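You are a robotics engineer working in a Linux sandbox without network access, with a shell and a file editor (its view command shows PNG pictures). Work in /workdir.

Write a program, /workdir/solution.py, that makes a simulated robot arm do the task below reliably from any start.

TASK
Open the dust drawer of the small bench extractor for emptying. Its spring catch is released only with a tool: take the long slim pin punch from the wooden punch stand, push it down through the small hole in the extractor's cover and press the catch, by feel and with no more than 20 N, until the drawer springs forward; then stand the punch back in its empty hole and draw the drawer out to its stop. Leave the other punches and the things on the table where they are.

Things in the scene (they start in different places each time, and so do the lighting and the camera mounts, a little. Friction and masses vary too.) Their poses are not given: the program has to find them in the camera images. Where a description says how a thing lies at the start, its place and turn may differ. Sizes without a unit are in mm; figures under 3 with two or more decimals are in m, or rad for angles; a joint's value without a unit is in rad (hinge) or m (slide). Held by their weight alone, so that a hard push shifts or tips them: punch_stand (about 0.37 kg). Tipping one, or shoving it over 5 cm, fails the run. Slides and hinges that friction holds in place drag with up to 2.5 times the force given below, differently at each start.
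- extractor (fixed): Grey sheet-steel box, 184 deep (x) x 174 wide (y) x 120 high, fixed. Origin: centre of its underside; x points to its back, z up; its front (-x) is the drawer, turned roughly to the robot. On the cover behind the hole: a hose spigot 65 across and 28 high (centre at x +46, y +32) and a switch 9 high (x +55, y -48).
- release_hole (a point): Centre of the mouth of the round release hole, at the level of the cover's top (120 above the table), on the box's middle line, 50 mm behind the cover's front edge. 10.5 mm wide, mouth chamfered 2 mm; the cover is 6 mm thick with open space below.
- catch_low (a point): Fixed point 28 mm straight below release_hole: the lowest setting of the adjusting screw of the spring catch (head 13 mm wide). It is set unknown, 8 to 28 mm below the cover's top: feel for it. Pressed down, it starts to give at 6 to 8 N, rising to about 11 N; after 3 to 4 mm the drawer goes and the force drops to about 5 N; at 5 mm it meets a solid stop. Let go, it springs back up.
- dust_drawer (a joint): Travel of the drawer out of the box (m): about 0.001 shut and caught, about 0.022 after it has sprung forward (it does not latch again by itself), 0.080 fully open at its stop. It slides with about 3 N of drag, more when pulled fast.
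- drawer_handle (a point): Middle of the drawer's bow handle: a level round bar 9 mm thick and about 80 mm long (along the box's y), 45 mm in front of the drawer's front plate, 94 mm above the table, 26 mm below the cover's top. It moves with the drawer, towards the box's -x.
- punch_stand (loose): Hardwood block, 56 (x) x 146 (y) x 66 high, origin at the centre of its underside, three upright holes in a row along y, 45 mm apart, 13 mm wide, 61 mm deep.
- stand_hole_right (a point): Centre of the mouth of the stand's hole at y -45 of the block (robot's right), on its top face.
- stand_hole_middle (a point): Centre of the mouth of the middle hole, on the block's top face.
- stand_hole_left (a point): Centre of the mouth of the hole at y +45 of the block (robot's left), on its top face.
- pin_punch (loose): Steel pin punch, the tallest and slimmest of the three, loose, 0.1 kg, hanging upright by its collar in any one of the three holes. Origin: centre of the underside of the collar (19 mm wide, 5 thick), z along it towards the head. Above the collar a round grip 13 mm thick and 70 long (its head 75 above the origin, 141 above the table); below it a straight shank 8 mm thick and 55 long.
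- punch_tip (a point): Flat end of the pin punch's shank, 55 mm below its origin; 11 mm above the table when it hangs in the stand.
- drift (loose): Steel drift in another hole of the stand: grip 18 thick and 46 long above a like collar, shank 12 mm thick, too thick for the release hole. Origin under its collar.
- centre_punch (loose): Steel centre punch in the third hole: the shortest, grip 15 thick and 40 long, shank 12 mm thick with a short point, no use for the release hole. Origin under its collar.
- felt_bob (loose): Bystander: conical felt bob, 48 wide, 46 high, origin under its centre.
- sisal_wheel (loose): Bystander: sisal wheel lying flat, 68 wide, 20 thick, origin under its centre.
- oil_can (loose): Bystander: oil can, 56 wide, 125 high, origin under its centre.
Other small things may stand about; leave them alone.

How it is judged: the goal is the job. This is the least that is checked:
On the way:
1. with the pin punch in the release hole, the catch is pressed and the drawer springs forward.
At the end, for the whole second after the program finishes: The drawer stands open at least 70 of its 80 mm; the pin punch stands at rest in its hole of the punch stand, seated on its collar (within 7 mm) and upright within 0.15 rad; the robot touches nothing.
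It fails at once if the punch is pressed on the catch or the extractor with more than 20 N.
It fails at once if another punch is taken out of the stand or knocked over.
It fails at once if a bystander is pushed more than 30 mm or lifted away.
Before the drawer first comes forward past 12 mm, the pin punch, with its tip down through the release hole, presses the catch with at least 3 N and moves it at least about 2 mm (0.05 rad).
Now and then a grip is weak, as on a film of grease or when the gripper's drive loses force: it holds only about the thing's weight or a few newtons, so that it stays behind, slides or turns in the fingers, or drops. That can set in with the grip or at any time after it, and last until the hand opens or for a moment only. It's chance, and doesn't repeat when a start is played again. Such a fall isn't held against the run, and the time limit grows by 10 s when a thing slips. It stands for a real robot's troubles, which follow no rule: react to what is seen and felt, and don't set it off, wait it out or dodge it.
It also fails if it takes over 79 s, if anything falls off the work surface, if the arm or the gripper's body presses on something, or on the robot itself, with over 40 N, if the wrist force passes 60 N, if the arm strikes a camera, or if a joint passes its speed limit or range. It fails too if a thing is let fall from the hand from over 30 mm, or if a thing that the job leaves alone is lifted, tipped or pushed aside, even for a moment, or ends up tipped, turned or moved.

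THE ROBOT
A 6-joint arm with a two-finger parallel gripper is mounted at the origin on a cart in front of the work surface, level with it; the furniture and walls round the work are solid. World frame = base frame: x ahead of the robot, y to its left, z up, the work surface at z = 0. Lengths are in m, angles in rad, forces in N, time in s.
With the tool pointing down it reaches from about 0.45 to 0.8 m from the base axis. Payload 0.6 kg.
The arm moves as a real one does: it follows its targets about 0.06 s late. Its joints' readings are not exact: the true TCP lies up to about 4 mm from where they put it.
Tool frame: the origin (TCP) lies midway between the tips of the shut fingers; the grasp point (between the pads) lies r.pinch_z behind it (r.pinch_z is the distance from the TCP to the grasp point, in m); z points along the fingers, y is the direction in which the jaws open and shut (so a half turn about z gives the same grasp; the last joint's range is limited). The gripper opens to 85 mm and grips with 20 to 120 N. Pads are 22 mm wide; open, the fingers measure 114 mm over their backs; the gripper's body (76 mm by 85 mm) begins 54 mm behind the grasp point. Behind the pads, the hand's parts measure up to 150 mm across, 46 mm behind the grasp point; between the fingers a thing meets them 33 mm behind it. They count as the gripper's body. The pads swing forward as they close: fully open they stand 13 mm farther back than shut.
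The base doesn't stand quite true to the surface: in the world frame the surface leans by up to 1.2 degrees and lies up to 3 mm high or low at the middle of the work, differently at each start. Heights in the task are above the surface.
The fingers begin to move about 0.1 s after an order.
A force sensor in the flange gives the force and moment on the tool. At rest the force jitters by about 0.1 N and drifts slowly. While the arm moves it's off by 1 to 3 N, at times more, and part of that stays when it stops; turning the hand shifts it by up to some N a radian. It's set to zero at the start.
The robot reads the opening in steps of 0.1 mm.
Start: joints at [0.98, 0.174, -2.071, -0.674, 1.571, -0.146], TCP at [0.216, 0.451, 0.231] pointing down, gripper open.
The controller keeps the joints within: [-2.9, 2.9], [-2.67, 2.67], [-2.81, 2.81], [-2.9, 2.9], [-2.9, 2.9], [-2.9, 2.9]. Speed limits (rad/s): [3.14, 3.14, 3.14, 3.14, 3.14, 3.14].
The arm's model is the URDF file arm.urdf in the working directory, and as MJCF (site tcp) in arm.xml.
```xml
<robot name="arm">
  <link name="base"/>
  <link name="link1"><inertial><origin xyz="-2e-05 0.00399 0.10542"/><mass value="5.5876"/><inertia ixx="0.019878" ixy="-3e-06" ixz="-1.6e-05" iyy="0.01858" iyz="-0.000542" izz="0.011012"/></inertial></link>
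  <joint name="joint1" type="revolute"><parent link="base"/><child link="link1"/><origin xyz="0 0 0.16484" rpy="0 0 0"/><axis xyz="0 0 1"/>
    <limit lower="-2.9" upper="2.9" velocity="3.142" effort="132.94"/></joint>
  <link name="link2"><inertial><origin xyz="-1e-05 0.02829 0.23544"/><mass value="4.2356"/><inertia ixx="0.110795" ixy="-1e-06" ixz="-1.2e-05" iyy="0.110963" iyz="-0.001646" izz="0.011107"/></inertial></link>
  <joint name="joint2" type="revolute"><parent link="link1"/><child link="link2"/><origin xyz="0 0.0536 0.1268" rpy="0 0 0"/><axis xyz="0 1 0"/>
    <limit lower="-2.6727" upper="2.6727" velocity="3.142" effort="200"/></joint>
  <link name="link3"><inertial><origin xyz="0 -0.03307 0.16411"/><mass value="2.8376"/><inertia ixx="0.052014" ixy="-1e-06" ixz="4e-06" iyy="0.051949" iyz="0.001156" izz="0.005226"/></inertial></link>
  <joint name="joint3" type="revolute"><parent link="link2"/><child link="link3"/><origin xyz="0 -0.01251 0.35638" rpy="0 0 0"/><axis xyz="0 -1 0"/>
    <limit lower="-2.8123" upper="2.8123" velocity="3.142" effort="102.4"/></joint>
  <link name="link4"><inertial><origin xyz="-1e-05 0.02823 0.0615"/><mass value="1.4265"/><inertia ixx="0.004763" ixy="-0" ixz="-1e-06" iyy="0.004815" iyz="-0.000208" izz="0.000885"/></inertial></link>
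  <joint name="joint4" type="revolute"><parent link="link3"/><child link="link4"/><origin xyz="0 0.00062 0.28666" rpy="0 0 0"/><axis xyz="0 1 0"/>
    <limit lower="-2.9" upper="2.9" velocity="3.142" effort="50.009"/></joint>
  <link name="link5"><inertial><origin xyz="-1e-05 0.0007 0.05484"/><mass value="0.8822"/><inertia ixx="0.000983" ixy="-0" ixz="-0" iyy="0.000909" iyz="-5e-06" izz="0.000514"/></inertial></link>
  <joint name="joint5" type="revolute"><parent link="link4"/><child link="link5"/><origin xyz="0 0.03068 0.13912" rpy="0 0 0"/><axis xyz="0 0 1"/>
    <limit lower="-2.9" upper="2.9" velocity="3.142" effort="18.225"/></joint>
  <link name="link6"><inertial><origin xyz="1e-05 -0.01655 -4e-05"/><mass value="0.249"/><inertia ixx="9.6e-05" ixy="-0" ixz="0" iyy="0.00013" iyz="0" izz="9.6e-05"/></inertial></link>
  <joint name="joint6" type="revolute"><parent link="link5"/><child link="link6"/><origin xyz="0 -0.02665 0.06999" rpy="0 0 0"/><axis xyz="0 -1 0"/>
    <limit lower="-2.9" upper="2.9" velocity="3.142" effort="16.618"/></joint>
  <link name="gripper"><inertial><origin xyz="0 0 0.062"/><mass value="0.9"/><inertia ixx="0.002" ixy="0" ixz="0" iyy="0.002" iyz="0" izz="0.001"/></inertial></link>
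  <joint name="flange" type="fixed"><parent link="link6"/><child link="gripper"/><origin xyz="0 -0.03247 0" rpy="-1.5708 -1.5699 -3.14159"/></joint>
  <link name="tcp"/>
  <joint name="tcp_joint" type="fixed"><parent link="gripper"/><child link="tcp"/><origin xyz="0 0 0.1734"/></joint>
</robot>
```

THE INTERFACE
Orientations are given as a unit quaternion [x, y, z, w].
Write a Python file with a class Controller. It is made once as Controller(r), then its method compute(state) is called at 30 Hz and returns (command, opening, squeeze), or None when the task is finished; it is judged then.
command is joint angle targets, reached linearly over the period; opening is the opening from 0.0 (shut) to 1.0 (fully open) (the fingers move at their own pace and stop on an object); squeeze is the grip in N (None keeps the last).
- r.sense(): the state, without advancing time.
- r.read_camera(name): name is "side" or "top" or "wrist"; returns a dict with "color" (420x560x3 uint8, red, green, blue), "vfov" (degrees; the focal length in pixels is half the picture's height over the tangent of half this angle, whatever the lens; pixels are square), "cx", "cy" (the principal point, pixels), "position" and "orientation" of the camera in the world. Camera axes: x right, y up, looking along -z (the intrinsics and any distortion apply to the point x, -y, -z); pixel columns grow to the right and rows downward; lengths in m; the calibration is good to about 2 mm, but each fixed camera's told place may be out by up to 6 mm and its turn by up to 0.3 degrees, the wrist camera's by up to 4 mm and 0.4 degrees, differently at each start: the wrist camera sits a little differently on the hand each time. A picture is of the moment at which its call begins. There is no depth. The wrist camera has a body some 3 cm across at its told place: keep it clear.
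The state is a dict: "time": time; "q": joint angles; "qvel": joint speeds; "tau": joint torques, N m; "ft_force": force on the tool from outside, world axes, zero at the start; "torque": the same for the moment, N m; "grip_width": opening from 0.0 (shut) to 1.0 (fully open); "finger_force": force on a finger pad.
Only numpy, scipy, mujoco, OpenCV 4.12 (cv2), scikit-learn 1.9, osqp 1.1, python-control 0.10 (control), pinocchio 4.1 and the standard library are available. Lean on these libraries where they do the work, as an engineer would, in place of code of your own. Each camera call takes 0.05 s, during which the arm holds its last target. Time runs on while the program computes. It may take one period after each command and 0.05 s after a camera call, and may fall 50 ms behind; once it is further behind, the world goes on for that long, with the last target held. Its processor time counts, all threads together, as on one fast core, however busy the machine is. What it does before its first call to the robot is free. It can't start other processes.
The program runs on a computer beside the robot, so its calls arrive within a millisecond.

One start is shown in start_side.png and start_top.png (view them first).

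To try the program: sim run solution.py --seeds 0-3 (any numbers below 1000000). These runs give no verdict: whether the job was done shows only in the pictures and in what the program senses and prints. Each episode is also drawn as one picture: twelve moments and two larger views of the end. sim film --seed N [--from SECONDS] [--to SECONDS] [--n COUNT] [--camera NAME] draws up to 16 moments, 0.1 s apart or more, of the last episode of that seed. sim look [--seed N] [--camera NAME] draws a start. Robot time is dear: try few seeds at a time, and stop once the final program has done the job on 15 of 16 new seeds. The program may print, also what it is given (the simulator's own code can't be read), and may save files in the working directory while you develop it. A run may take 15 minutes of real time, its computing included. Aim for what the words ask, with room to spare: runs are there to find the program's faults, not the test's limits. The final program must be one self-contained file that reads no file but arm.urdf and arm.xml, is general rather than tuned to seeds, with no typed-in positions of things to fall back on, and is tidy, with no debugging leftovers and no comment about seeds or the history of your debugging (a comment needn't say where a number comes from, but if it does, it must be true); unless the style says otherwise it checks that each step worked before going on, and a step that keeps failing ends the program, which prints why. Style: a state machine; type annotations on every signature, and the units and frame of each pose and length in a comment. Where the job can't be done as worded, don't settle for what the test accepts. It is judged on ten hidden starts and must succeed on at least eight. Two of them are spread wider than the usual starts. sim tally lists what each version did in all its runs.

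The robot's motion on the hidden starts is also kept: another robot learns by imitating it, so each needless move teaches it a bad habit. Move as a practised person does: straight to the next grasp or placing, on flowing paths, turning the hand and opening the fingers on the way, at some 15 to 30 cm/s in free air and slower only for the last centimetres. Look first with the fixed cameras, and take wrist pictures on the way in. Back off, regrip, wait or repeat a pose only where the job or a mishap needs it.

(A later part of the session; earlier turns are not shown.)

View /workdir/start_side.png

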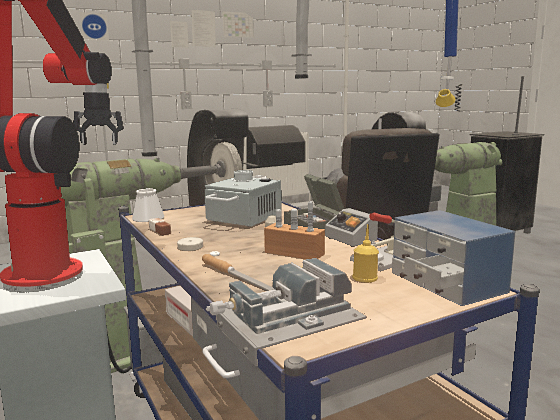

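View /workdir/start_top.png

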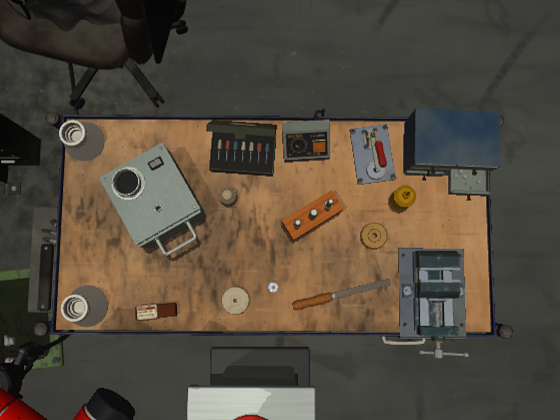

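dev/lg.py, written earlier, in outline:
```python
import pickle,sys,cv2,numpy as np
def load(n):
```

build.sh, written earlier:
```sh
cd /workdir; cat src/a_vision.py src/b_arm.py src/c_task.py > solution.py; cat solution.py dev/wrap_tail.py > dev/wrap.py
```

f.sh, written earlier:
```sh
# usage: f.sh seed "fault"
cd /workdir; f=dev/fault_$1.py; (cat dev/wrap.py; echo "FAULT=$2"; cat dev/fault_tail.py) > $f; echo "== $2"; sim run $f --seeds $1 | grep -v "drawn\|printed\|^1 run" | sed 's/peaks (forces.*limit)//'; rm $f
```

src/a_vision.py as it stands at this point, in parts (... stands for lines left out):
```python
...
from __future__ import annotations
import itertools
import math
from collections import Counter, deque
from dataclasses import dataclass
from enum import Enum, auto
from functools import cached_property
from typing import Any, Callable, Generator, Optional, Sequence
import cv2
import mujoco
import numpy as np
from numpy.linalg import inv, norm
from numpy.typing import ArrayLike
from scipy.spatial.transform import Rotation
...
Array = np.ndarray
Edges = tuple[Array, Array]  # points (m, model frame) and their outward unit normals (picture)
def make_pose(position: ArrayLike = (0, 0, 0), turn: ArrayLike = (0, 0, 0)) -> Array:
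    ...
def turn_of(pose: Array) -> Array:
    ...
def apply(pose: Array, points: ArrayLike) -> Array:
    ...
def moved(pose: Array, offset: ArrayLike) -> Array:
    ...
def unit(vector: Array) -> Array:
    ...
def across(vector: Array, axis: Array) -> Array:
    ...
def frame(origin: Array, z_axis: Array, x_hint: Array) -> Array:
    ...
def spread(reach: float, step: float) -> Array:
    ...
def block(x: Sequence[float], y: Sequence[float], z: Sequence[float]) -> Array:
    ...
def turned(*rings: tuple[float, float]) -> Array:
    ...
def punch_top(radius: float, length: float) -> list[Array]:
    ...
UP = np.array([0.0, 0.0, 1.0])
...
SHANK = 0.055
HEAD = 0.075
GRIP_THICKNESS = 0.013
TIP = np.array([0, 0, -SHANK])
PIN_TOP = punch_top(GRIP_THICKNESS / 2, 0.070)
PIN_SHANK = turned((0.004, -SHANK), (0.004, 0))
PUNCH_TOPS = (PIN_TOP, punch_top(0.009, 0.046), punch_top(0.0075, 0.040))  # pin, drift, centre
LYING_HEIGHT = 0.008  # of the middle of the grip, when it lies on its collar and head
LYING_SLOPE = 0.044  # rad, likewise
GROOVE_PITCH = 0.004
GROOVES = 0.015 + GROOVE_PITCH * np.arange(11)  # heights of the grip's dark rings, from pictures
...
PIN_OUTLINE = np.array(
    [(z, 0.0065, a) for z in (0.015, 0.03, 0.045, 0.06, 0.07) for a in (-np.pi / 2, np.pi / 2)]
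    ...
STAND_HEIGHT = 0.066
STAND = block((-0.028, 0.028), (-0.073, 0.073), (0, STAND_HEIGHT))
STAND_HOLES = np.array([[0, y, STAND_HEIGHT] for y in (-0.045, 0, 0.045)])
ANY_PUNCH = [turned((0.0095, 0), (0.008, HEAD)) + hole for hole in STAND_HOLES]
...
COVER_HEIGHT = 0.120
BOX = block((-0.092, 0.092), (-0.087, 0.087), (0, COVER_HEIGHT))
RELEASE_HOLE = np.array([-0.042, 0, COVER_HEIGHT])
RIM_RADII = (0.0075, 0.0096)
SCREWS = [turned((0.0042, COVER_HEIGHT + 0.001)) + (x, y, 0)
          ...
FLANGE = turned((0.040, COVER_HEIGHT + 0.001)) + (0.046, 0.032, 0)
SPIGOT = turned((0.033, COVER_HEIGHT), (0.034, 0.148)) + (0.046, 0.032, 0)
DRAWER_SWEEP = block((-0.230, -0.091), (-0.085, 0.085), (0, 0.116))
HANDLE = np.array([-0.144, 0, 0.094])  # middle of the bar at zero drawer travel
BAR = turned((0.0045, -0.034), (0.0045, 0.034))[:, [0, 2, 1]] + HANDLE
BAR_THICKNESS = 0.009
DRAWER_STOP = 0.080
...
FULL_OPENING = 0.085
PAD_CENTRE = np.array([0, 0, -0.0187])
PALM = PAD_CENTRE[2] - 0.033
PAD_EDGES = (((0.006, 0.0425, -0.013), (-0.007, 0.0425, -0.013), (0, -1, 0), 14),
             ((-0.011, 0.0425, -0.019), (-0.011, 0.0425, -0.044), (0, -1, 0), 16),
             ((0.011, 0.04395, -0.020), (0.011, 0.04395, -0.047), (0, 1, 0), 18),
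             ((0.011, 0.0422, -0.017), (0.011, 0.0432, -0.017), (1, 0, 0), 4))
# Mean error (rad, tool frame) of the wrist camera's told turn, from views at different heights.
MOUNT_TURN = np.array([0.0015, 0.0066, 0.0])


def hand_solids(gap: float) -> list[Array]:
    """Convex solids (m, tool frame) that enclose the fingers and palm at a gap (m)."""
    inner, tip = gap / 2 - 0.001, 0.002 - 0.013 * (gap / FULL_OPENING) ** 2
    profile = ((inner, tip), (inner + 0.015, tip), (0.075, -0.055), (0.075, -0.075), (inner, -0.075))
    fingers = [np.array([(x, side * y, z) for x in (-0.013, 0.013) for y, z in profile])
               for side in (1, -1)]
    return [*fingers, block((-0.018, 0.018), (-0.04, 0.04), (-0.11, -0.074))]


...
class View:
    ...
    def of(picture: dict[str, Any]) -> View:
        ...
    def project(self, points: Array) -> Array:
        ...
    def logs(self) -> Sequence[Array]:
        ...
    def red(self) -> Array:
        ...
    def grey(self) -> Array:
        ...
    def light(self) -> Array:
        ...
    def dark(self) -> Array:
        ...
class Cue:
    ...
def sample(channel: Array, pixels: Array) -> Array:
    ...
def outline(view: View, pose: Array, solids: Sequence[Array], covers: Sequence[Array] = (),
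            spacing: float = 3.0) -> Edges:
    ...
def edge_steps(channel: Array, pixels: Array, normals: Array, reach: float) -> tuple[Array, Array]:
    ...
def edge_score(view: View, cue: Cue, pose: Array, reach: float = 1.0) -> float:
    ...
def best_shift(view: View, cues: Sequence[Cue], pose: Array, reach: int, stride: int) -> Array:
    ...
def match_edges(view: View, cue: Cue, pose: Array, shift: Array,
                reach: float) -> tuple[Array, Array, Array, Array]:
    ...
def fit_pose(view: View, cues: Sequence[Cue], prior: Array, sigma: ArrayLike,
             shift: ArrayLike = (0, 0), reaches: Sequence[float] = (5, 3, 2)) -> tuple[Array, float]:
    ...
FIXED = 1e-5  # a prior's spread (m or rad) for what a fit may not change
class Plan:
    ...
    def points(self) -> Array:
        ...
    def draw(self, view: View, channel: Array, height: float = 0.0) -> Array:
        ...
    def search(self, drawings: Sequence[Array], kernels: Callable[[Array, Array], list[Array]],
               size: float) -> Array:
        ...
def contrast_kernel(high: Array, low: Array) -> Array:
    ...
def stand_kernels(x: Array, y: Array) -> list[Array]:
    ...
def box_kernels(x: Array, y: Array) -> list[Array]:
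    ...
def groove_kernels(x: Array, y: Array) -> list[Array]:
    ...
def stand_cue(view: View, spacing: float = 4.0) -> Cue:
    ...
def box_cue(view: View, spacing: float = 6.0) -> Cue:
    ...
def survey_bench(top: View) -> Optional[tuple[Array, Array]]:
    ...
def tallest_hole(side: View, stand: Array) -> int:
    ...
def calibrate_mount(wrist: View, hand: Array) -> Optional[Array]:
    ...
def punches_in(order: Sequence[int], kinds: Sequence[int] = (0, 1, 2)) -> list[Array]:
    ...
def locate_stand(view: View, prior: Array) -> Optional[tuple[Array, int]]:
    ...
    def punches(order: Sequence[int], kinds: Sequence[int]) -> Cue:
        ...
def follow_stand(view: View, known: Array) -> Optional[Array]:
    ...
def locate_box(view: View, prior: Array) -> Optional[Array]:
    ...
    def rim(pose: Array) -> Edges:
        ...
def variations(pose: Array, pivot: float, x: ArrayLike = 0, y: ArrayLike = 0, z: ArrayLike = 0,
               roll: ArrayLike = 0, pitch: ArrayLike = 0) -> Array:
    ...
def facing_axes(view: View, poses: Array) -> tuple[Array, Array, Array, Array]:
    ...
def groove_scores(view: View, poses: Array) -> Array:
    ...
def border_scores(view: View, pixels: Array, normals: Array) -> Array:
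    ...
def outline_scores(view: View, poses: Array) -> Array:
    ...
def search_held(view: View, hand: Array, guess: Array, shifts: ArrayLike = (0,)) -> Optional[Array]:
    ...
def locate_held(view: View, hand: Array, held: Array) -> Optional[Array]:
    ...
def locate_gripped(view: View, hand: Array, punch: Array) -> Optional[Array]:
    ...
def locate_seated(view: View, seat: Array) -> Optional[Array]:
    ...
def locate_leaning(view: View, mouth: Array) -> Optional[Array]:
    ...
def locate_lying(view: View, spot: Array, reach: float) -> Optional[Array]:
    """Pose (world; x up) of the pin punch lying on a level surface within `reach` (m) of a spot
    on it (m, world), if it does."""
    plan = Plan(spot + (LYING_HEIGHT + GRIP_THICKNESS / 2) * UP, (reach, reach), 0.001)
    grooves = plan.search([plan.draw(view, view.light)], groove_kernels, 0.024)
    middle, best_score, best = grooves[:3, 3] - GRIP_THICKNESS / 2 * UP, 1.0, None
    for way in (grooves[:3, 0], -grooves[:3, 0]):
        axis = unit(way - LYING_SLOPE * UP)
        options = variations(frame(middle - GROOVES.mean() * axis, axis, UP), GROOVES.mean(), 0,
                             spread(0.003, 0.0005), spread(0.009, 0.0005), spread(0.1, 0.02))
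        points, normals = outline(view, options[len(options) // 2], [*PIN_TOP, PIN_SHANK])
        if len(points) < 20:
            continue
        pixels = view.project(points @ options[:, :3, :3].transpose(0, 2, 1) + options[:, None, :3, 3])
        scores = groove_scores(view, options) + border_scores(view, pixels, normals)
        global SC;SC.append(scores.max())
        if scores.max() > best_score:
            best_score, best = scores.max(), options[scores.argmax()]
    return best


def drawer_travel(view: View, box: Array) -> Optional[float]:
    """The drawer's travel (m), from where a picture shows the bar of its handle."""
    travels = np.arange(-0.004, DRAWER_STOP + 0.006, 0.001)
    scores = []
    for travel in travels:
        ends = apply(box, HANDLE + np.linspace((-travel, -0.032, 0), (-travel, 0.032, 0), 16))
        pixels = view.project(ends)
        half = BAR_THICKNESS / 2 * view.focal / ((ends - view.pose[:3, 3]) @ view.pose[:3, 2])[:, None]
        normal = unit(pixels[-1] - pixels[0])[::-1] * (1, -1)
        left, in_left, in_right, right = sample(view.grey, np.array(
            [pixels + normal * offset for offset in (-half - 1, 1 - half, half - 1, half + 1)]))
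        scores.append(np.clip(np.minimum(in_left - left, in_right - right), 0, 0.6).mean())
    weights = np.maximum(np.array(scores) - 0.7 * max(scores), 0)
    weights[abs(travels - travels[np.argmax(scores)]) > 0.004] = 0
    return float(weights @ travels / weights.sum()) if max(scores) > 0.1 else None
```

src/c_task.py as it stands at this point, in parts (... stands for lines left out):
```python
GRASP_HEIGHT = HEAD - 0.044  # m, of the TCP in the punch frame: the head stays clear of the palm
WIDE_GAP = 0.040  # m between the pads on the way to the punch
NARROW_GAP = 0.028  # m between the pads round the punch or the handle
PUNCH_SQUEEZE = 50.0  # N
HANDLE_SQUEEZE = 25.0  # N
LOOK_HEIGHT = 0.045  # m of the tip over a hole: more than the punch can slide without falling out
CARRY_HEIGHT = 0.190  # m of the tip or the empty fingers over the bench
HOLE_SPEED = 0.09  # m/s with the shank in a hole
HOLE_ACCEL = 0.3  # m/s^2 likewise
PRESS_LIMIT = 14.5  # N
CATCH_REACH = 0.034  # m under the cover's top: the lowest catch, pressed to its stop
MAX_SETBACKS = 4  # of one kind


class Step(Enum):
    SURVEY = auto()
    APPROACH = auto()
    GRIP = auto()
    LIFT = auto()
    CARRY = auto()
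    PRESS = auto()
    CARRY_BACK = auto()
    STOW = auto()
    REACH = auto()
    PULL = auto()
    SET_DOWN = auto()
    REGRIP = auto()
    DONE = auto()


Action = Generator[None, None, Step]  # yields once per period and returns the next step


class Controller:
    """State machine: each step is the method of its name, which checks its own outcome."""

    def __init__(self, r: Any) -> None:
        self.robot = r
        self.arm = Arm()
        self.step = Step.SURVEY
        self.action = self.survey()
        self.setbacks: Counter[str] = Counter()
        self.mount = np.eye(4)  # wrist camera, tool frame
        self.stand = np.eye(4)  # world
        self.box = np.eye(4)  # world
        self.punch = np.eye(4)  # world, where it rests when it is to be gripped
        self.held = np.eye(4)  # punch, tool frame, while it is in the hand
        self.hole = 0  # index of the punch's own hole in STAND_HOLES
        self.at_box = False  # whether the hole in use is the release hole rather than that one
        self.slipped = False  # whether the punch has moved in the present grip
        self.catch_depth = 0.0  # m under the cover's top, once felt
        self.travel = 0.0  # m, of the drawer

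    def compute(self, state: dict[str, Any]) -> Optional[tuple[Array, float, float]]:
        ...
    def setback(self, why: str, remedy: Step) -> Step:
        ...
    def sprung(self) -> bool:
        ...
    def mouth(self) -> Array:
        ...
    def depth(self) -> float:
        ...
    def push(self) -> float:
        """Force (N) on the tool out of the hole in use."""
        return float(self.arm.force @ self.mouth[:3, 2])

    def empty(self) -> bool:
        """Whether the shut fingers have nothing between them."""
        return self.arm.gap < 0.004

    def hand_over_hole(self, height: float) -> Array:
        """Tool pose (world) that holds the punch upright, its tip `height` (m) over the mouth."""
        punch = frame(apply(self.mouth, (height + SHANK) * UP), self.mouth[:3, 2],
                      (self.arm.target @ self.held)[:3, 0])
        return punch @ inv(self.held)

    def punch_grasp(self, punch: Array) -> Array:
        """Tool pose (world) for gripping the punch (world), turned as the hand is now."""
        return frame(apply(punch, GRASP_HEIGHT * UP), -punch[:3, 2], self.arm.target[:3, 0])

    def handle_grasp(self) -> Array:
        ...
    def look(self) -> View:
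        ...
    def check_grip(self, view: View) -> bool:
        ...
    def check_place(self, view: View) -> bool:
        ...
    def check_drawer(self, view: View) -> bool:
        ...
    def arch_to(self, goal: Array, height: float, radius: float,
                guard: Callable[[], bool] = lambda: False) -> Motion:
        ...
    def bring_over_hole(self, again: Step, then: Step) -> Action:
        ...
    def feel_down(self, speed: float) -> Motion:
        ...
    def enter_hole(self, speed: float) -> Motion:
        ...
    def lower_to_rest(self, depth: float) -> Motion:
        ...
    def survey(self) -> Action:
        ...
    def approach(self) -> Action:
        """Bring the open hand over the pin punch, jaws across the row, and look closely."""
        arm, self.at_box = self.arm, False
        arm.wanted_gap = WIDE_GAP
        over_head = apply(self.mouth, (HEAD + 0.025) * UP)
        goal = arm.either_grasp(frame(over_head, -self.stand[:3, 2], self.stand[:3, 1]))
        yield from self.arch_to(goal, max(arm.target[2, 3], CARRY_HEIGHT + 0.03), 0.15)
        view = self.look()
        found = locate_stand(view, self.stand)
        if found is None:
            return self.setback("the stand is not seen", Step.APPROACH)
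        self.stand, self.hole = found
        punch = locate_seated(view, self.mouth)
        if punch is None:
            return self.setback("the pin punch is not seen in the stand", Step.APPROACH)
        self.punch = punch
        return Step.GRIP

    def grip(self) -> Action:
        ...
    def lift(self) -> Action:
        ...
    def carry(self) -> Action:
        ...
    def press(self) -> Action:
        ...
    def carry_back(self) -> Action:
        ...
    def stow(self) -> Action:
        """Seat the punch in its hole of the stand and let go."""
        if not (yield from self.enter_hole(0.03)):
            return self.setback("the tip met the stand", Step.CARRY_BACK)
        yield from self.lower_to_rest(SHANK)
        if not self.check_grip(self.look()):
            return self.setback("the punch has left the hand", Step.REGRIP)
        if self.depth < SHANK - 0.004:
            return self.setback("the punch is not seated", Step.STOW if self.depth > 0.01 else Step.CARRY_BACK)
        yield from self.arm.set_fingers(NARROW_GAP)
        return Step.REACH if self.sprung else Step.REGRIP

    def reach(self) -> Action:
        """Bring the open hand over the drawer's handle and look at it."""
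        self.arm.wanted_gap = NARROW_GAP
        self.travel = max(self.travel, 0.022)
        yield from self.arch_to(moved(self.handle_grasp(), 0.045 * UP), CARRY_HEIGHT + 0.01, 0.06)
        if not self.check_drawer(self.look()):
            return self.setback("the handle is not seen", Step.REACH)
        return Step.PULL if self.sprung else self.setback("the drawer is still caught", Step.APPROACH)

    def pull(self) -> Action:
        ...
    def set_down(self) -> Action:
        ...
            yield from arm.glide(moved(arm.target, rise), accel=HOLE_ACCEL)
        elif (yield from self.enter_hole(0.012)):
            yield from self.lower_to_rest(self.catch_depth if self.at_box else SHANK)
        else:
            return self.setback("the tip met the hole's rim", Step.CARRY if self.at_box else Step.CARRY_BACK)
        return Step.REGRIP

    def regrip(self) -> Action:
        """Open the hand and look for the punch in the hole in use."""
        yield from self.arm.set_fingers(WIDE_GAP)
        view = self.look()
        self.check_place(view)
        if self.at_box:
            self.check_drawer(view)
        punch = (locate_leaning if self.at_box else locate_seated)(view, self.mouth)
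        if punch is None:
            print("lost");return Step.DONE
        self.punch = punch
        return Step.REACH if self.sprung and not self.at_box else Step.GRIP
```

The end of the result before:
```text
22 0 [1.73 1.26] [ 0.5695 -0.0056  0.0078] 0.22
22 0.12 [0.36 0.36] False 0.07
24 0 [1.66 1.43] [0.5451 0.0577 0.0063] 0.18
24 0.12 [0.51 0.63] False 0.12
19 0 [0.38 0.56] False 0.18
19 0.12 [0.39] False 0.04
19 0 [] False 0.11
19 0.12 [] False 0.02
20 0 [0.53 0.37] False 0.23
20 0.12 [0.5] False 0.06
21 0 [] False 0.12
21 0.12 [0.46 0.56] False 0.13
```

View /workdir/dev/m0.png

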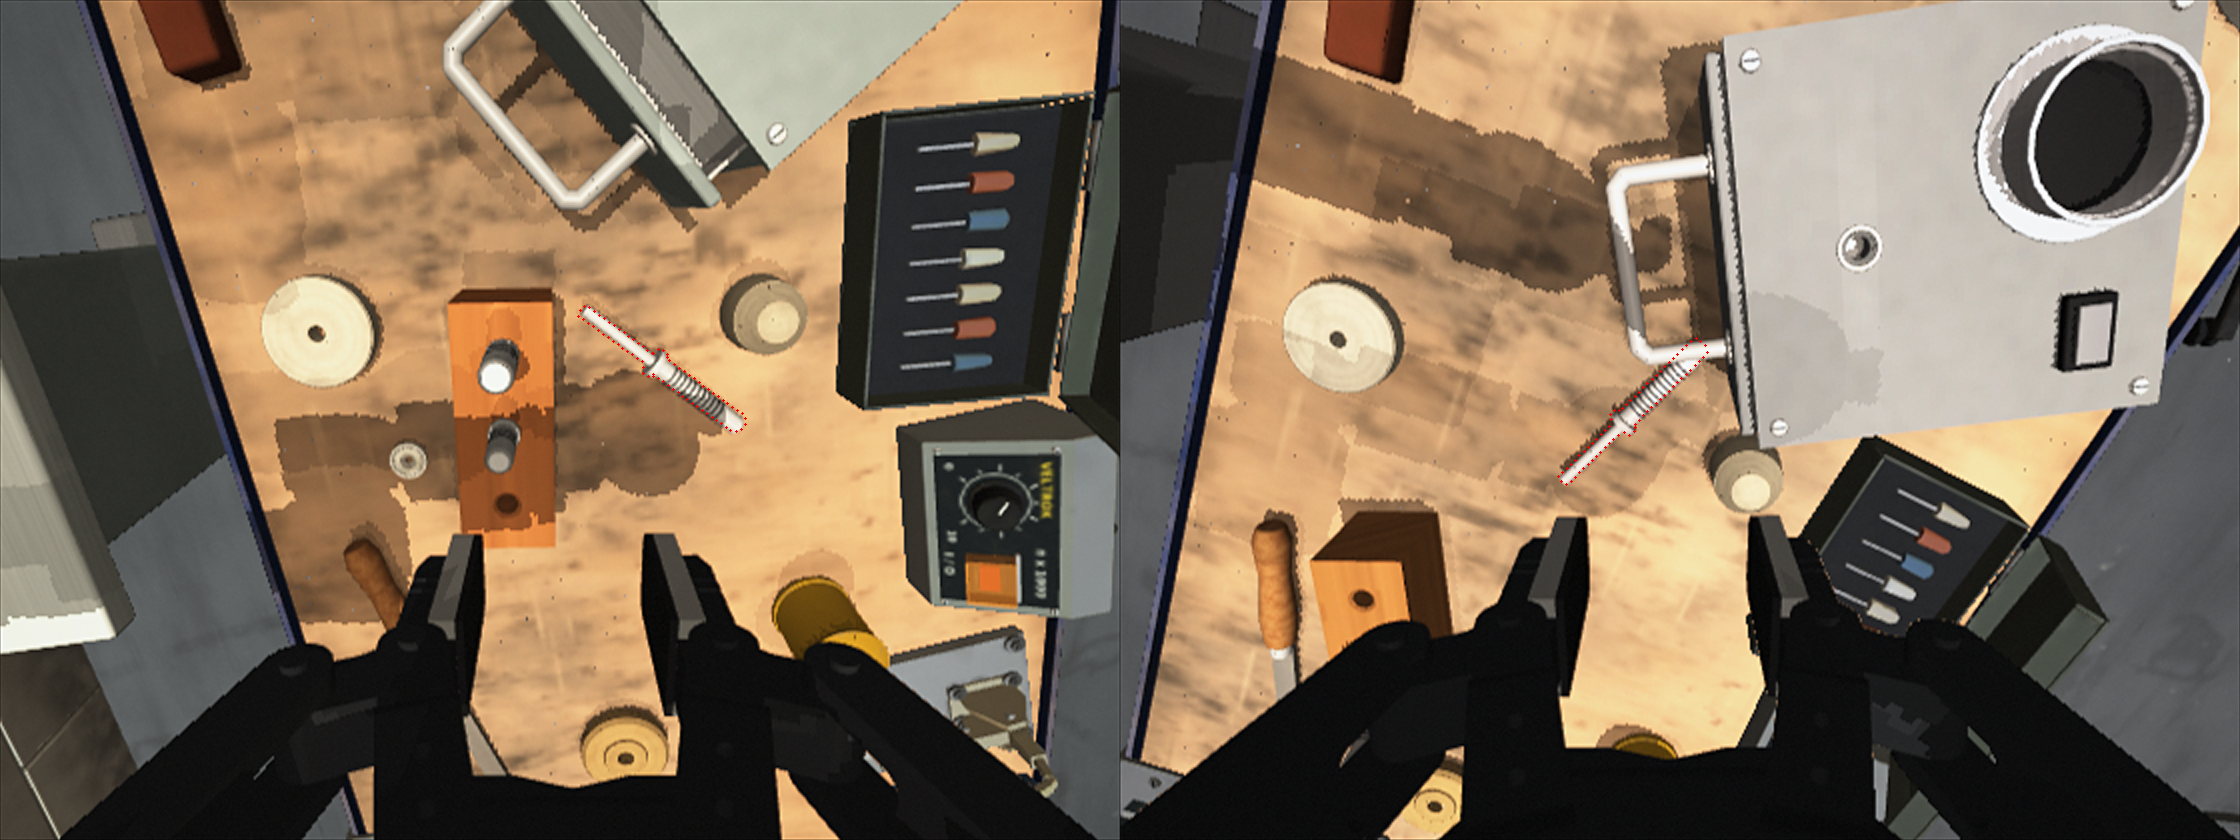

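```bash
cd /workdir; python - <<'E'
s=open('src/a_vision.py').read()
s=s.replace("        global SC;SC.append(scores.max())\n","").replace("SC=[]\n","")
s=s.replace("def hand_solids(",'''# Points on the outside of the fingers (a little open), the knuckles, the body and the camera.
HAND_POINTS = np.vstack([
    block((-0.012, 0, 0.012), (-0.028, -0.018, 0.018, 0.028), (0, -0.03)),
    block((-0.016, 0.016), (-0.045, 0.045), (-0.04,)),
    block((-0.02, 0, 0.02), (-0.065, 0.065), (-0.065, -0.1)),
    block((-0.038, 0, 0.038), (-0.043, 0, 0.043), (-0.073, -0.1)),
    block((0.06, 0.105), (-0.02, 0.02), (-0.122,))])


def hand_solids(''').replace("0.0066, 0.0])\n\n\n# Points","0.0066, 0.0])\n# Points")
s=s.replace("def drawer_travel(",'''def looks_bare(view: View, points: Array, bench: float) -> bool:
    """Whether points (m, world) seem clear of loose things on a bench at a height (m, world):
    bare wood lies under the low ones, and the tall yellow oil can under none."""
    heights = points[:, 2] - bench
    wood = np.median(sample(view.grey, view.project(Plan(np.r_[points[0, :2], bench], (0.1, 0.1), 0.01).points)))
    greyer = sample(view.grey, view.project(points - np.outer(heights, UP))[None])[0] - wood
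    return not ((greyer > 0.25) & (heights < 0.05) | (greyer < -0.9) & (heights < 0.13)).any()


def drawer_travel(''')
open('src/a_vision.py','w').write(s)
s=open('src/c_task.py').read()
s=s.replace("    REGRIP = auto()\n","    REGRIP = auto()\n    SEARCH = auto()\n    DRAG = auto()\n    RAISE_UP = auto()\n")
s=s.replace("MAX_SETBACKS =",'''PIVOT_HEIGHT = 0.062  # m, punch frame, where a lying punch is gripped to be stood up
PIVOT_SQUEEZE = 2.0  # N on a pad, which lets it turn but not slide
MAX_SETBACKS =''',1)
s=s.replace("        self.catch_depth = 0.0","        self.floor = 0.0  # m, world, height of what a fallen punch lies on\n        self.drag_plan = (0.0, 0.0)  # m along a fallen punch: where to grip it, how far to shift it\n        self.catch_depth = 0.0")
a=s.index("    def regrip(")
s=s[:a]+'''    def regrip(self) -> Action:
        """Open the hand and look for the punch in the hole below it, if there is one."""
        arm = self.arm
        yield from arm.set_fingers(WIDE_GAP)
        to_box, to_stand = (norm((point - arm.hand[:3, 3])[:2]) for point in
                            (apply(self.box, RELEASE_HOLE), apply(self.stand, STAND_HOLES[self.hole])))
        self.at_box = bool(to_box < to_stand)
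        if min(to_box, to_stand) > 0.08:
            return Step.SEARCH
        view = self.look()
        self.check_place(view)
        if self.at_box:
            self.check_drawer(view)
        punch = (locate_leaning if self.at_box else locate_seated)(view, self.mouth)
        if punch is None:
            return Step.SEARCH
        self.punch = punch
        return Step.REACH if self.sprung and not self.at_box else Step.GRIP

    def search(self) -> Action:
        """Look for a fallen punch, first from where it fell, then along the way it was carried."""
        arm, why = self.arm, "the fallen punch is not seen"
        ends = apply(self.box, RELEASE_HOLE), apply(self.stand, STAND_HOLES[self.hole])
        spot = (arm.target[:3, 3], sum(ends) / 2, *ends, sum(ends) / 2 - (0.1, 0, 0))[self.setbacks[why]]
        yield from arm.glide(frame(np.r_[spot[:2], 0.26], -UP, arm.target[:3, 0]),
                             [np.r_[arm.target[:2, 3], 0.26]])
        for _ in range(15):  # the punch may still be bouncing
            yield
        view = self.look()
        for place, reach in ((np.r_[spot[:2], self.stand[2, 3]], 0.27), (apply(self.box, COVER_HEIGHT * UP), 0.14)):
            if (punch := locate_lying(view, place, reach)) is not None:
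                self.punch, self.floor = punch, place[2]
                return self.plan_pick_up(view)
        return self.setback(why, Step.REGRIP)

    def lying_grasp(self, height: float) -> Array:
        """Tool pose (world) with the fingertips on the floor, astride the lying punch at a height
        (m, punch frame) along it."""
        spot = np.r_[apply(self.punch, height * UP)[:2], self.floor]
        return self.arm.either_grasp(frame(spot, -UP, -self.punch[:3, 2]))

    def raising_arc(self) -> Array:
        """Shifts (m, world) of the lying punch's pivot as it is stood up about its tip."""
        angle = np.linspace(0, np.pi / 2, 12)[:, None]
        level = unit(self.punch[:3, 2] * (1, 1, 0))
        return (SHANK + PIVOT_HEIGHT) * ((np.cos(angle) - 1) * level + np.sin(angle) * UP)

    def is_clear(self, points: Array) -> bool:
        """Whether points (m, world) keep clear of the extractor, its drawer and the stand."""
        front = HANDLE[0] - self.travel - BAR_THICKNESS / 2
        drawer = block((front + 0.045, 0), (-0.085, 0.085), (0, COVER_HEIGHT))
        handle = block((front, front + 0.05), (-0.047, 0.047), (0, HANDLE[2] + 0.005))
        fittings = block((0.006, 0.086), (-0.066, 0.072), (0, 0.148))
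        for pose, solid in ((self.box, BOX), (self.box, drawer), (self.box, handle), (self.box, fittings),
                            (self.stand, STAND), (self.stand, np.vstack(ANY_PUNCH))):
            local = apply(inv(pose), points)
            inside = (local > solid.min(axis=0) - 0.005) & (local < solid.max(axis=0) + (0.005, 0.005, -0.003))
            if inside.all(axis=1).any():
                return False
        return True

    def plan_pick_up(self, view: View) -> Step:
        """Stand the fallen punch up where it lies if there is room, else drag it to where there is."""
        level = unit(self.punch[:3, 2] * (1, 1, 0))

        def room(points: Array) -> bool:
            on_bench = self.floor < COVER_HEIGHT / 2
            return self.is_clear(points) and (not on_bench or looks_bare(view, points, self.floor))

        def hand_at(height: float) -> Array:
            return apply(self.lying_grasp(height), HAND_POINTS)

        raising = (hand_at(PIVOT_HEIGHT) + self.raising_arc()[:, None]).reshape(-1, 3)
        if room(raising):
            return Step.RAISE_UP
        for shift, height in itertools.product((-0.03, 0.03, -0.06, 0.06, -0.09), (0.025, 0.06, -0.02, -0.045)):
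            end = apply(self.punch, (HEAD + 0.008) * UP if shift > 0 else TIP - 0.008 * UP)
            dragging = np.vstack([hand_at(height), end]) + np.linspace(0, shift, 5)[:, None, None] * level
            if room(raising + shift * level) and room(dragging.reshape(-1, 3)):
                self.drag_plan = (height, shift)
                return self.setback("the fallen punch lies too near something", Step.DRAG)
        print("Giving up: the fallen punch lies where the hand has no room.")
        return Step.DONE

    def grip_lying(self, height: float) -> Motion:
        """Grip the lying punch at a height (m, punch frame), the fingertips just off the floor."""
        arm = self.arm
        arm.wanted_gap, arm.squeeze = NARROW_GAP, PUNCH_SQUEEZE
        yield from self.arch_to(moved(self.lying_grasp(height), 0.06 * UP), CARRY_HEIGHT, 0.06)
        punch = locate_lying(self.look(), np.r_[apply(self.punch, GROOVES.mean() * UP)[:2], self.floor], 0.05)
        if punch is None:
            return False
        if punch[:3, 2] @ self.punch[:3, 2] > 0:
            self.punch = punch
        grasp = self.lying_grasp(height)
        arm.zero_force()
        if not (yield from arm.glide(moved(grasp, 0.007 * UP), [grasp[:3, 3] + 0.035 * UP], 0.1, 0.015, 0.4,
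                                     guard=lambda: norm(arm.force) > 8)):
            return False
        arm.zero_force()
        while arm.force[2] < 3 and arm.hand[2, 3] > self.floor - 0.01:
            yield from arm.creep(-0.015 * UP)
        arm.velocity = np.zeros(3)
        yield from arm.glide(moved(arm.target, (arm.hand[2, 3] + 0.002 - arm.target[2, 3]) * UP))
        yield from arm.set_fingers(0)
        return not self.empty()

    def drag(self) -> Action:
        """Shift the fallen punch lengthways into the open."""
        arm, (height, shift) = self.arm, self.drag_plan
        if (yield from self.grip_lying(height)):
            way = shift * unit(self.punch[:3, 2] * (1, 1, 0))
            yield from arm.glide(moved(arm.target, way), [arm.target[:3, 3] + way / 2 + 0.003 * UP], 0.1,
                                 guard=lambda: norm(arm.force) > 8)
        yield from arm.set_fingers(NARROW_GAP)
        return Step.SEARCH

    def raise_up(self) -> Action:
        """Hold the fallen punch lightly by its head and stand it up about its tip."""
        arm = self.arm
        if not (yield from self.grip_lying(PIVOT_HEIGHT)):
            yield from arm.set_fingers(NARROW_GAP)
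            return self.setback("the fallen punch was missed", Step.SEARCH)
        pivot = apply(inv(arm.hand), apply(self.punch, PIVOT_HEIGHT * UP)) * (0, 0, 1)
        arm.wanted_gap = GRIP_THICKNESS - 0.0004
        arc = arm.target[:3, 3] + self.raising_arc()
        settling = itertools.repeat(None, 12)
        for _ in itertools.chain(settling, arm.glide(moved(arm.target, arc[-1] - arc[0]), arc[1:-1], 0.1)):
            arm.wanted_gap += np.clip(1e-5 * (arm.state["finger_force"] - PIVOT_SQUEEZE), -3e-5, 5e-5)
            yield
        yield from arm.set_fingers(0)
        yield from arm.glide(moved(arm.target, 0.01 * UP))
        upright = frame(pivot + PIVOT_HEIGHT * UP, -UP, np.eye(3)[0])
        held = None if self.empty() else search_held(self.look(), arm.hand, upright, spread(0.008, 0.002))
        if held is None:
            return self.setback("the fallen punch did not stand up", Step.REGRIP)
        self.held = held
        return Step.CARRY_BACK
'''
open('src/c_task.py','w').write(s)
E
sh dev/build.sh; sh dev/f.sh 22 "('blip','CARRY_BACK',1,.8,(14,3))"; python dev/lg.py 25 12 30
```

View /workdir/dev/m0.png

```text
== ('blip','CARRY_BACK',1,.8,(14,3))
seed 22: ran (25.16 s, 0.61 s of it while the program computed)
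  : {'wrist_N': 9.79, 'joint_speed': 0.43}
    data/run_025.pkl
    [0.0] APPROACH [2.8] GRIP [4.0] LIFT [5.0] CARRY [6.9] PRESS [10.3] LIFT [10.9] CARRY_BACK the punch has left the hand: going on with REGRIP.
    [12.2] REGRIP [12.6] SEARCH [13.4] RAISE_UP [20.0] CARRY_BACK [22.0] STOW the punch is not seated: going on with STOW.
    the punch is not seated: going on with STOW.
    the punch is not seated: going on with STOW.
    the punch is not seated: going on with STOW.
    Giving up: the punch is not seated, 5 times.
    [23.6] DONE
```

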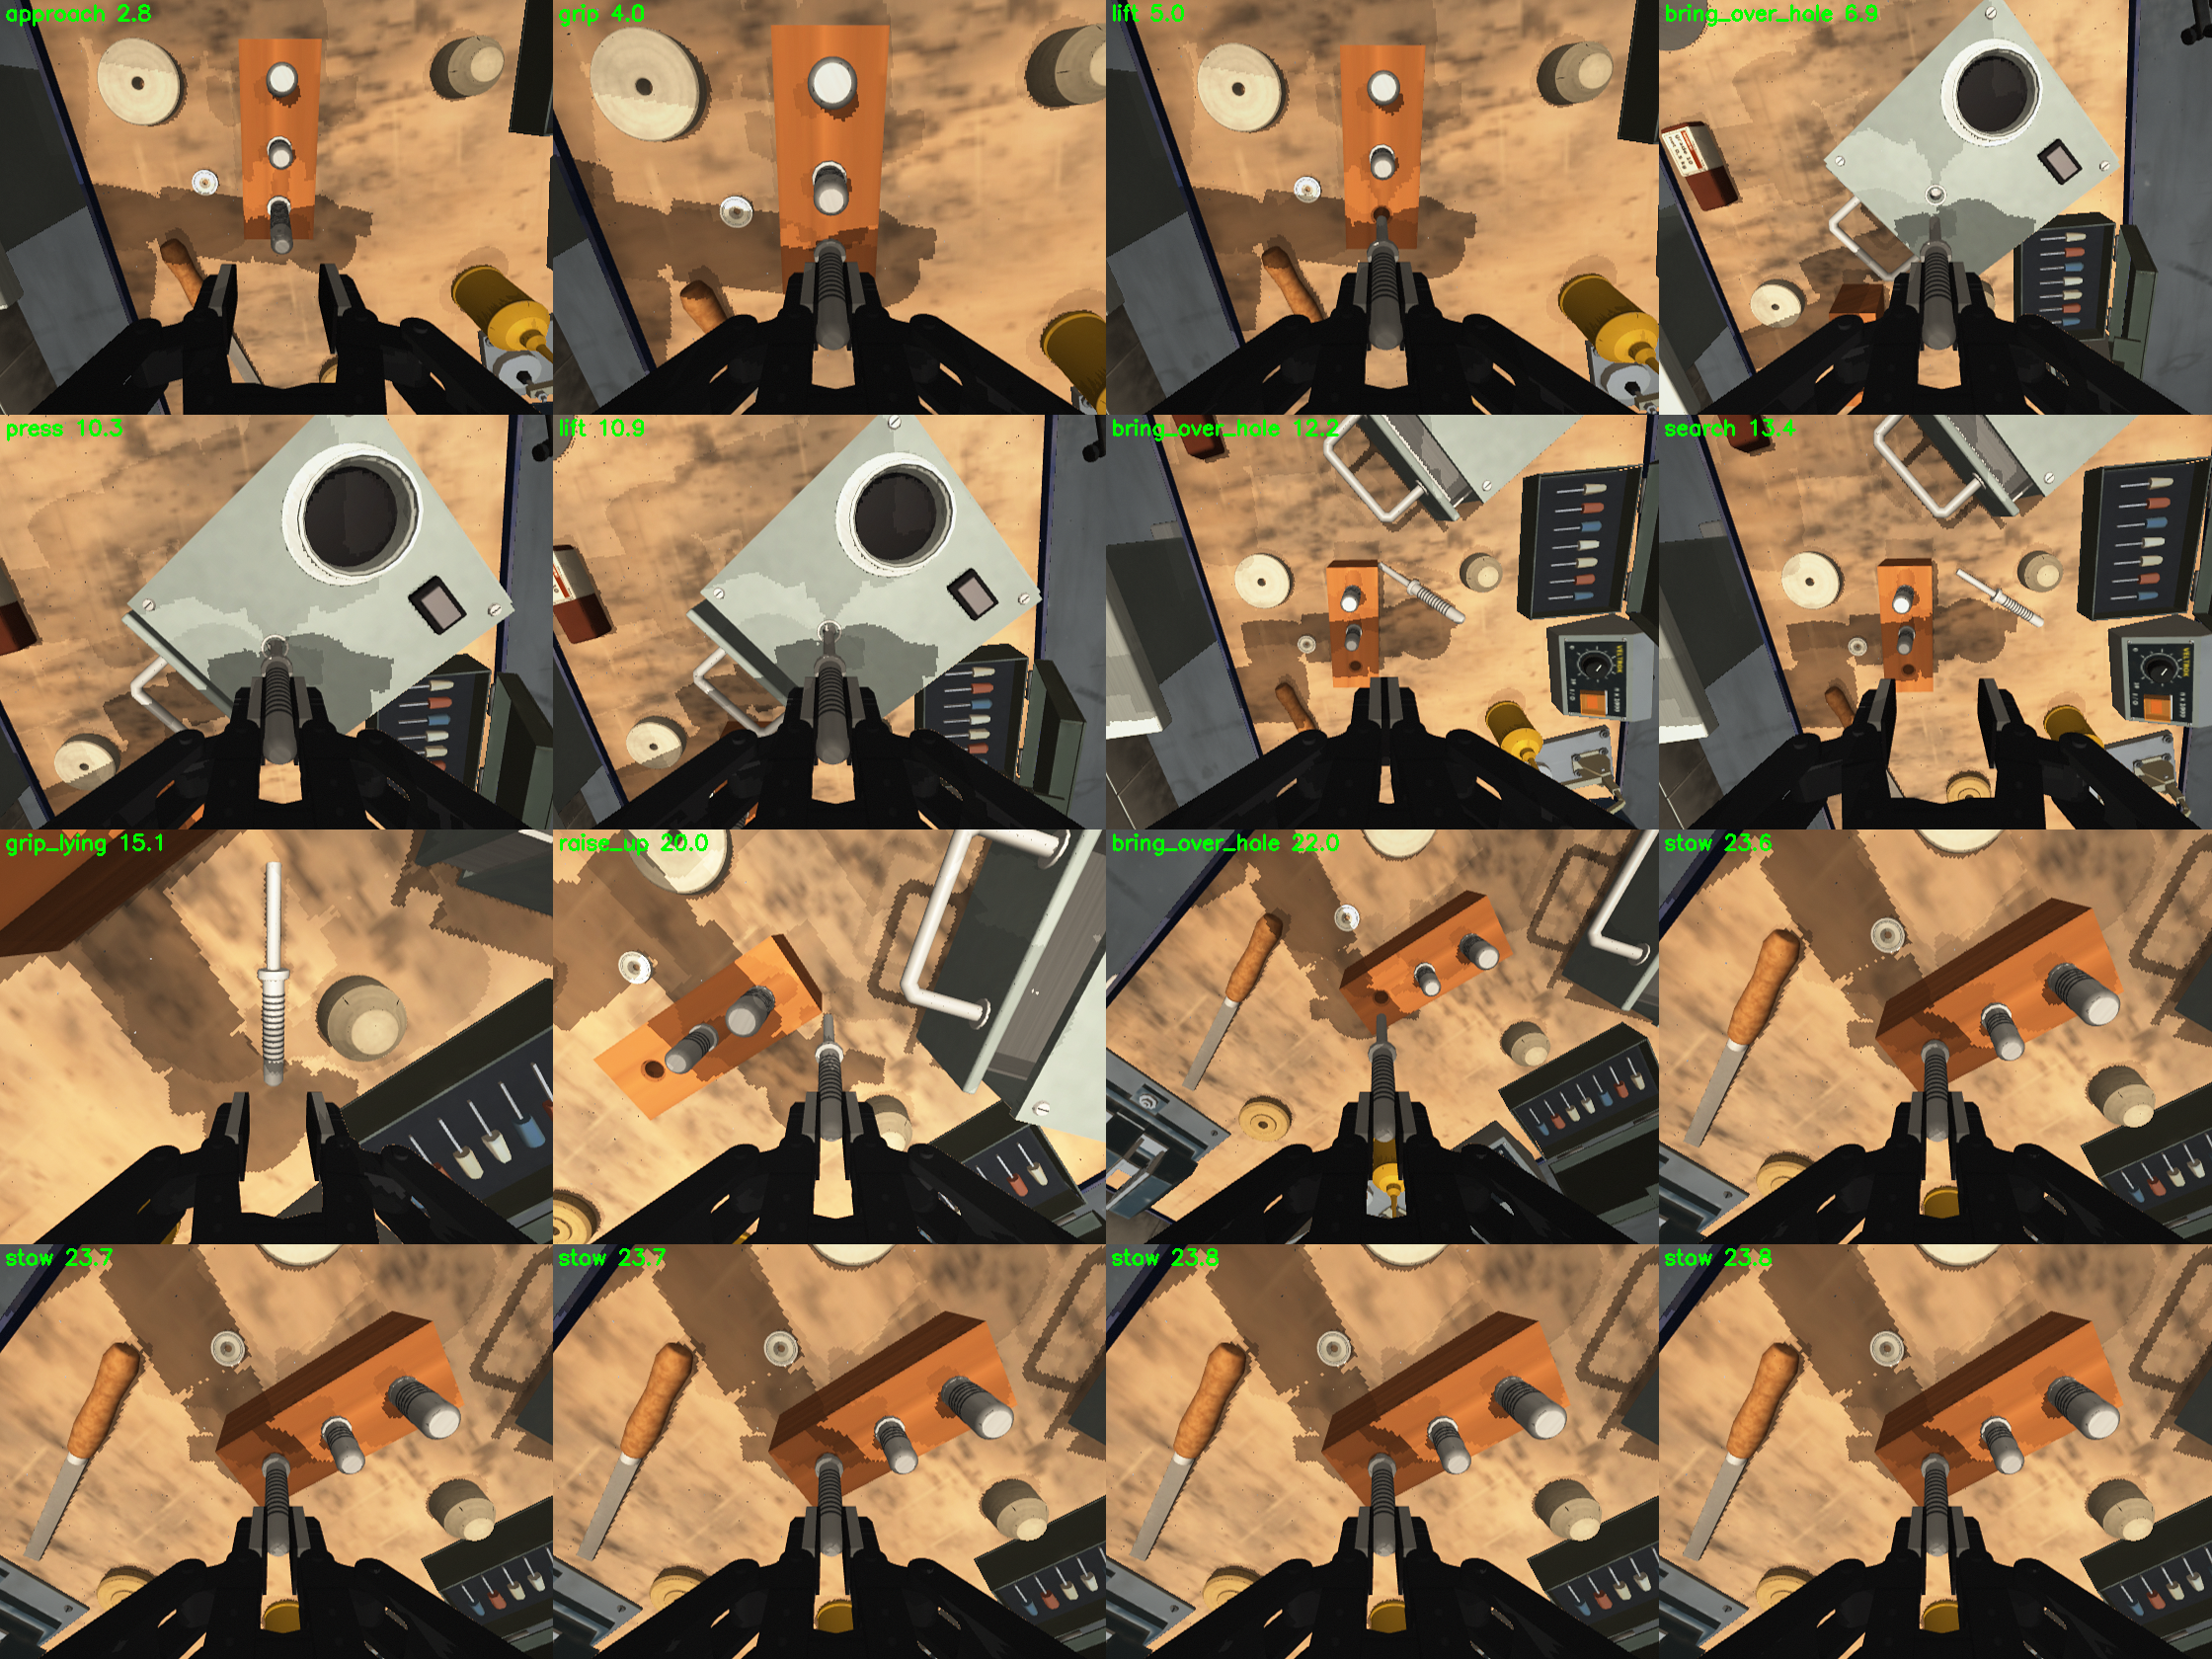

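```bash
cd /workdir; python - <<'E'
import sys; sys.path.insert(0,'dev')
from lg import *
S,P=load(25)
for p in P[11:16]: print(p['tag'],(p['mem']['held'][[0,2,0],[3,3,2]]*1000).round(1),p['mem']['floor'],p['mem']['stand'][2,3])
print([(round(s['hand'][2,3]*1000,1),round(s['finger_force'],1),round(s['ft_force'][2]-s['tare'][2],1)) for s in S if 16<s['time']<20][::4])
print(S[-1]['hand'][2,3])
s=open('src/c_task.py').read()
s=s.replace('''    def hand_over_hole(self, height: float) -> Array:
        """Tool pose (world) that holds the punch upright, its tip `height` (m) over the mouth."""
        punch = frame(apply(self.mouth, (height + SHANK) * UP), self.mouth[:3, 2],
                      (self.arm.target @ self.held)[:3, 0])
        return punch @ inv(self.held)
''','''    def hand_at_stand(self, height: float) -> Array:
        """Tool pose (world) at a height (m) over the hole in use, jaws across the stand's row."""
        return self.arm.either_grasp(
            frame(apply(self.mouth, height * UP), -self.stand[:3, 2], self.stand[:3, 1]))

    def hand_over_hole(self, height: float) -> Array:
        """Tool pose (world) that holds the punch upright, its tip `height` (m) over the mouth."""
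        heading = self.arm.target if self.at_box else self.hand_at_stand(height + SHANK + HEAD)
        punch = frame(apply(self.mouth, (height + SHANK) * UP), self.mouth[:3, 2], heading[:3, 0])
        return punch @ inv(self.held)
''')
s=s.replace('''        over_head = apply(self.mouth, (HEAD + 0.025) * UP)
        goal = arm.either_grasp(frame(over_head, -self.stand[:3, 2], self.stand[:3, 1]))
        yield from self.arch_to(goal,''','''        yield from self.arch_to(self.hand_at_stand(HEAD + 0.025),''')
s=s.replace("self.depth < SHANK - 0.004:","self.depth < SHANK - 0.012:")
s=s.replace("        self.travel = max(self.travel, 0.022)\n","")
s=s.replace('''        self.check_drawer(view)
        self.catch_depth''','''        if self.check_drawer(view) and self.sprung:
            self.travel = SPRUNG_TRAVEL  # where it is on its way to
        self.catch_depth''')
s=s.replace("CATCH_REACH =","SPRUNG_TRAVEL = 0.022  # m\nCATCH_REACH =",1)
open('src/c_task.py','w').write(s)
E
sh dev/build.sh; sh dev/f.sh 24 "('blip','CARRY',1,.9,(16,10))"; sh dev/f.sh 25 "('blip','CARRY',1,1.5,(16,10))";  sh dev/f.sh 26 "('blip','CARRY_BACK',1,1.1,(16,10))"; sh dev/f.sh 27 "('blip','CARRY',1,.7,(16,10))"
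```

```text
grip_lying [-0.7 31.7 -0.4] -0.001758592769043457 -0.001758592769043457
raise_up [-0.7 31.7 -0.4] -0.001758592769043457 -0.001758592769043457
bring_over_hole [   8.    56.6 -157.3] -0.001758592769043457 -0.001758592769043457
stow [   8.    56.6 -157.3] -0.001758592769043457 -0.0017579339396714417
stow [   8.    56.6 -157.3] -0.001758592769043457 -0.0017579339396714417
[(np.float64(5.0), 0.0, np.float64(0.2)), (np.float64(3.4), 0.0, np.float64(-0.3)), (np.float64(1.5), 0.0, np.float64(-0.0)), (np.float64(-0.7), 0.0, np.float64(0.1)), (np.float64(-2.9), 4.5, np.float64(9.3)), (np.float64(-1.1), 0.0, np.float64(1.2)), (np.float64(-2.1), 0.0, np.float64(-0.5)), (np.float64(-1.5), 52.6, np.float64(1.5)), (np.float64(-1.4), 50.7, np.float64(-0.4)), (np.float64(-1.4), 2.4, np.float64(-0.9)), (np.float64(-1.3), 0.7, np.float64(-1.5)), (np.float64(-0.8), 1.0, np.float64(-2.4)), (np.float64(9.6), 1.5, np.float64(-1.2)), (np.float64(22.4), 1.8, np.float64(-1.1)), (np.float64(35.5), 1.9, np.float64(-0.8)), (np.float64(47.6), 2.0, np.float64(-1.9)), (np.float64(59.2), 1.9, np.float64(-1.9)), (np.float64(70.2), 1.9, np.float64(-1.9)), (np.float64(80.3), 1.9, np.float64(-1.9)), (np.float64(89.3), 1.9, np.float64(-0.4)), (np.float64(97.2), 1.9, np.float64(-0.4)), (np.float64(103.6), 1.9, np.float64(-1.6)), (np.float64(108.7), 1.9, np.float64(-1.3)), (np.float64(112.7), 1.9, np.float64(-1.4)), (np.float64(114.9), 1.9, np.float64(-2.4)), (np.float64(115.7), 2.0, np.float64(-1.4)), (np.float64(116.1), 2.0, np.float64(-1.2)), (np.float64(115.8), 49.8, np.float64(-2.1)), (np.float64(116.4), 49.8, np.float64(-2.0)), (np.float64(121.9), 49.8, np.float64(-1.6))]
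0.12597123848243902
== ('blip','CARRY',1,.9,(16,10))
seed 24: ran (9.34 s, 0.17 s of it while the program computed)
  : {'wrist_N': 4.53, 'joint_speed': 0.43}
    data/run_026.pkl
    [0.0] APPROACH [2.8] GRIP [4.0] LIFT [5.0] CARRY the punch has left the hand: going on with REGRIP.
    [6.5] REGRIP [7.0] SEARCH Giving up: the fallen punch lies where the hand has no room.
    [7.8] DONE 
== ('blip','CARRY',1,1.5,(16,10))
seed 25: ran (47.14 s, 1.01 s of it while the program computed)
  : {'wrist_N': 14.16, 'joint_speed': 0.3}
    data/run_027.pkl
    [0.0] APPROACH [3.0] GRIP [4.3] LIFT [5.3] CARRY the punch has left the hand: going on with REGRIP.
    [7.2] REGRIP [7.6] SEARCH the fallen punch lies too near something: going on with DRAG.
    [8.6] DRAG [9.9] SEARCH [11.1] RAISE_UP [17.3] CARRY_BACK [20.9] STOW [23.1] REGRIP [23.3] GRIP [24.3] LIFT the punch slipped as it was lifted: going on with SET_DOWN.
    [25.3] SET_DOWN [27.5] REGRIP [27.8] GRIP [28.4] LIFT [29.4] CARRY [31.4] PRESS [35.3] LIFT [36.1] CARRY_BACK [38.1] STOW [40.3] REACH [42.3] PULL Done: the punch is stowed and the drawer is 81 mm open.
    [45.8] DONE 
== ('blip','CARRY_BACK',1,1.1,(16,10))
seed 26: ran (56.26 s, 2.46 s of it while the program computed)
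  : {'wrist_N': 11.3, 'joint_speed': 0.43}
    data/run_028.pkl
    [0.0] APPROACH [3.0] GRIP [4.3] LIFT [5.2] CARRY [7.3] PRESS [10.6] LIFT [11.1] CARRY_BACK the punch has left the hand: going on with REGRIP.
    [12.9] REGRIP [13.3] SEARCH [14.1] RAISE_UP the fallen punch did not stand up: going on with REGRIP.
    [21.6] REGRIP [22.1] SEARCH [23.6] RAISE_UP the fallen punch did not stand up: going on with REGRIP.
    [29.9] REGRIP [30.5] SEARCH [31.9] RAISE_UP the fallen punch did not stand up: going on with REGRIP.
    [38.2] REGRIP [38.7] SEARCH [40.2] RAISE_UP the fallen punch did not stand up: going on with REGRIP.
    [46.4] REGRIP [47.0] SEARCH [48.4] RAISE_UP Giving up: the fallen punch did not stand up, 5 times.
    [54.7] DONE 
== ('blip','CARRY',1,.7,(16,10))
seed 27: ran (30.49 s, 1.36 s of it while the program computed)
  : {'wrist_N': 17.4, 'joint_speed': 0.35}
    data/run_029.pkl
    [0.0] APPROACH [2.9] GRIP [4.1] LIFT [5.0] CARRY the punch has left the hand: going on with REGRIP.
    [6.4] REGRIP [6.8] SEARCH the fallen punch lies too near something: going on with DRAG.
    [7.7] DRAG [11.7] SEARCH [13.6] RAISE_UP the fallen punch was missed: going on with SEARCH.
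    [15.6] SEARCH [17.4] RAISE_UP the fallen punch did not stand up: going on with REGRIP.
    [23.2] REGRIP [23.7] SEARCH [25.2] RAISE_UP the fallen punch was missed: going on with SEARCH.
    [27.2] SEARCH Giving up: the fallen punch lies where the hand has no room.
    [29.0] DONE
```

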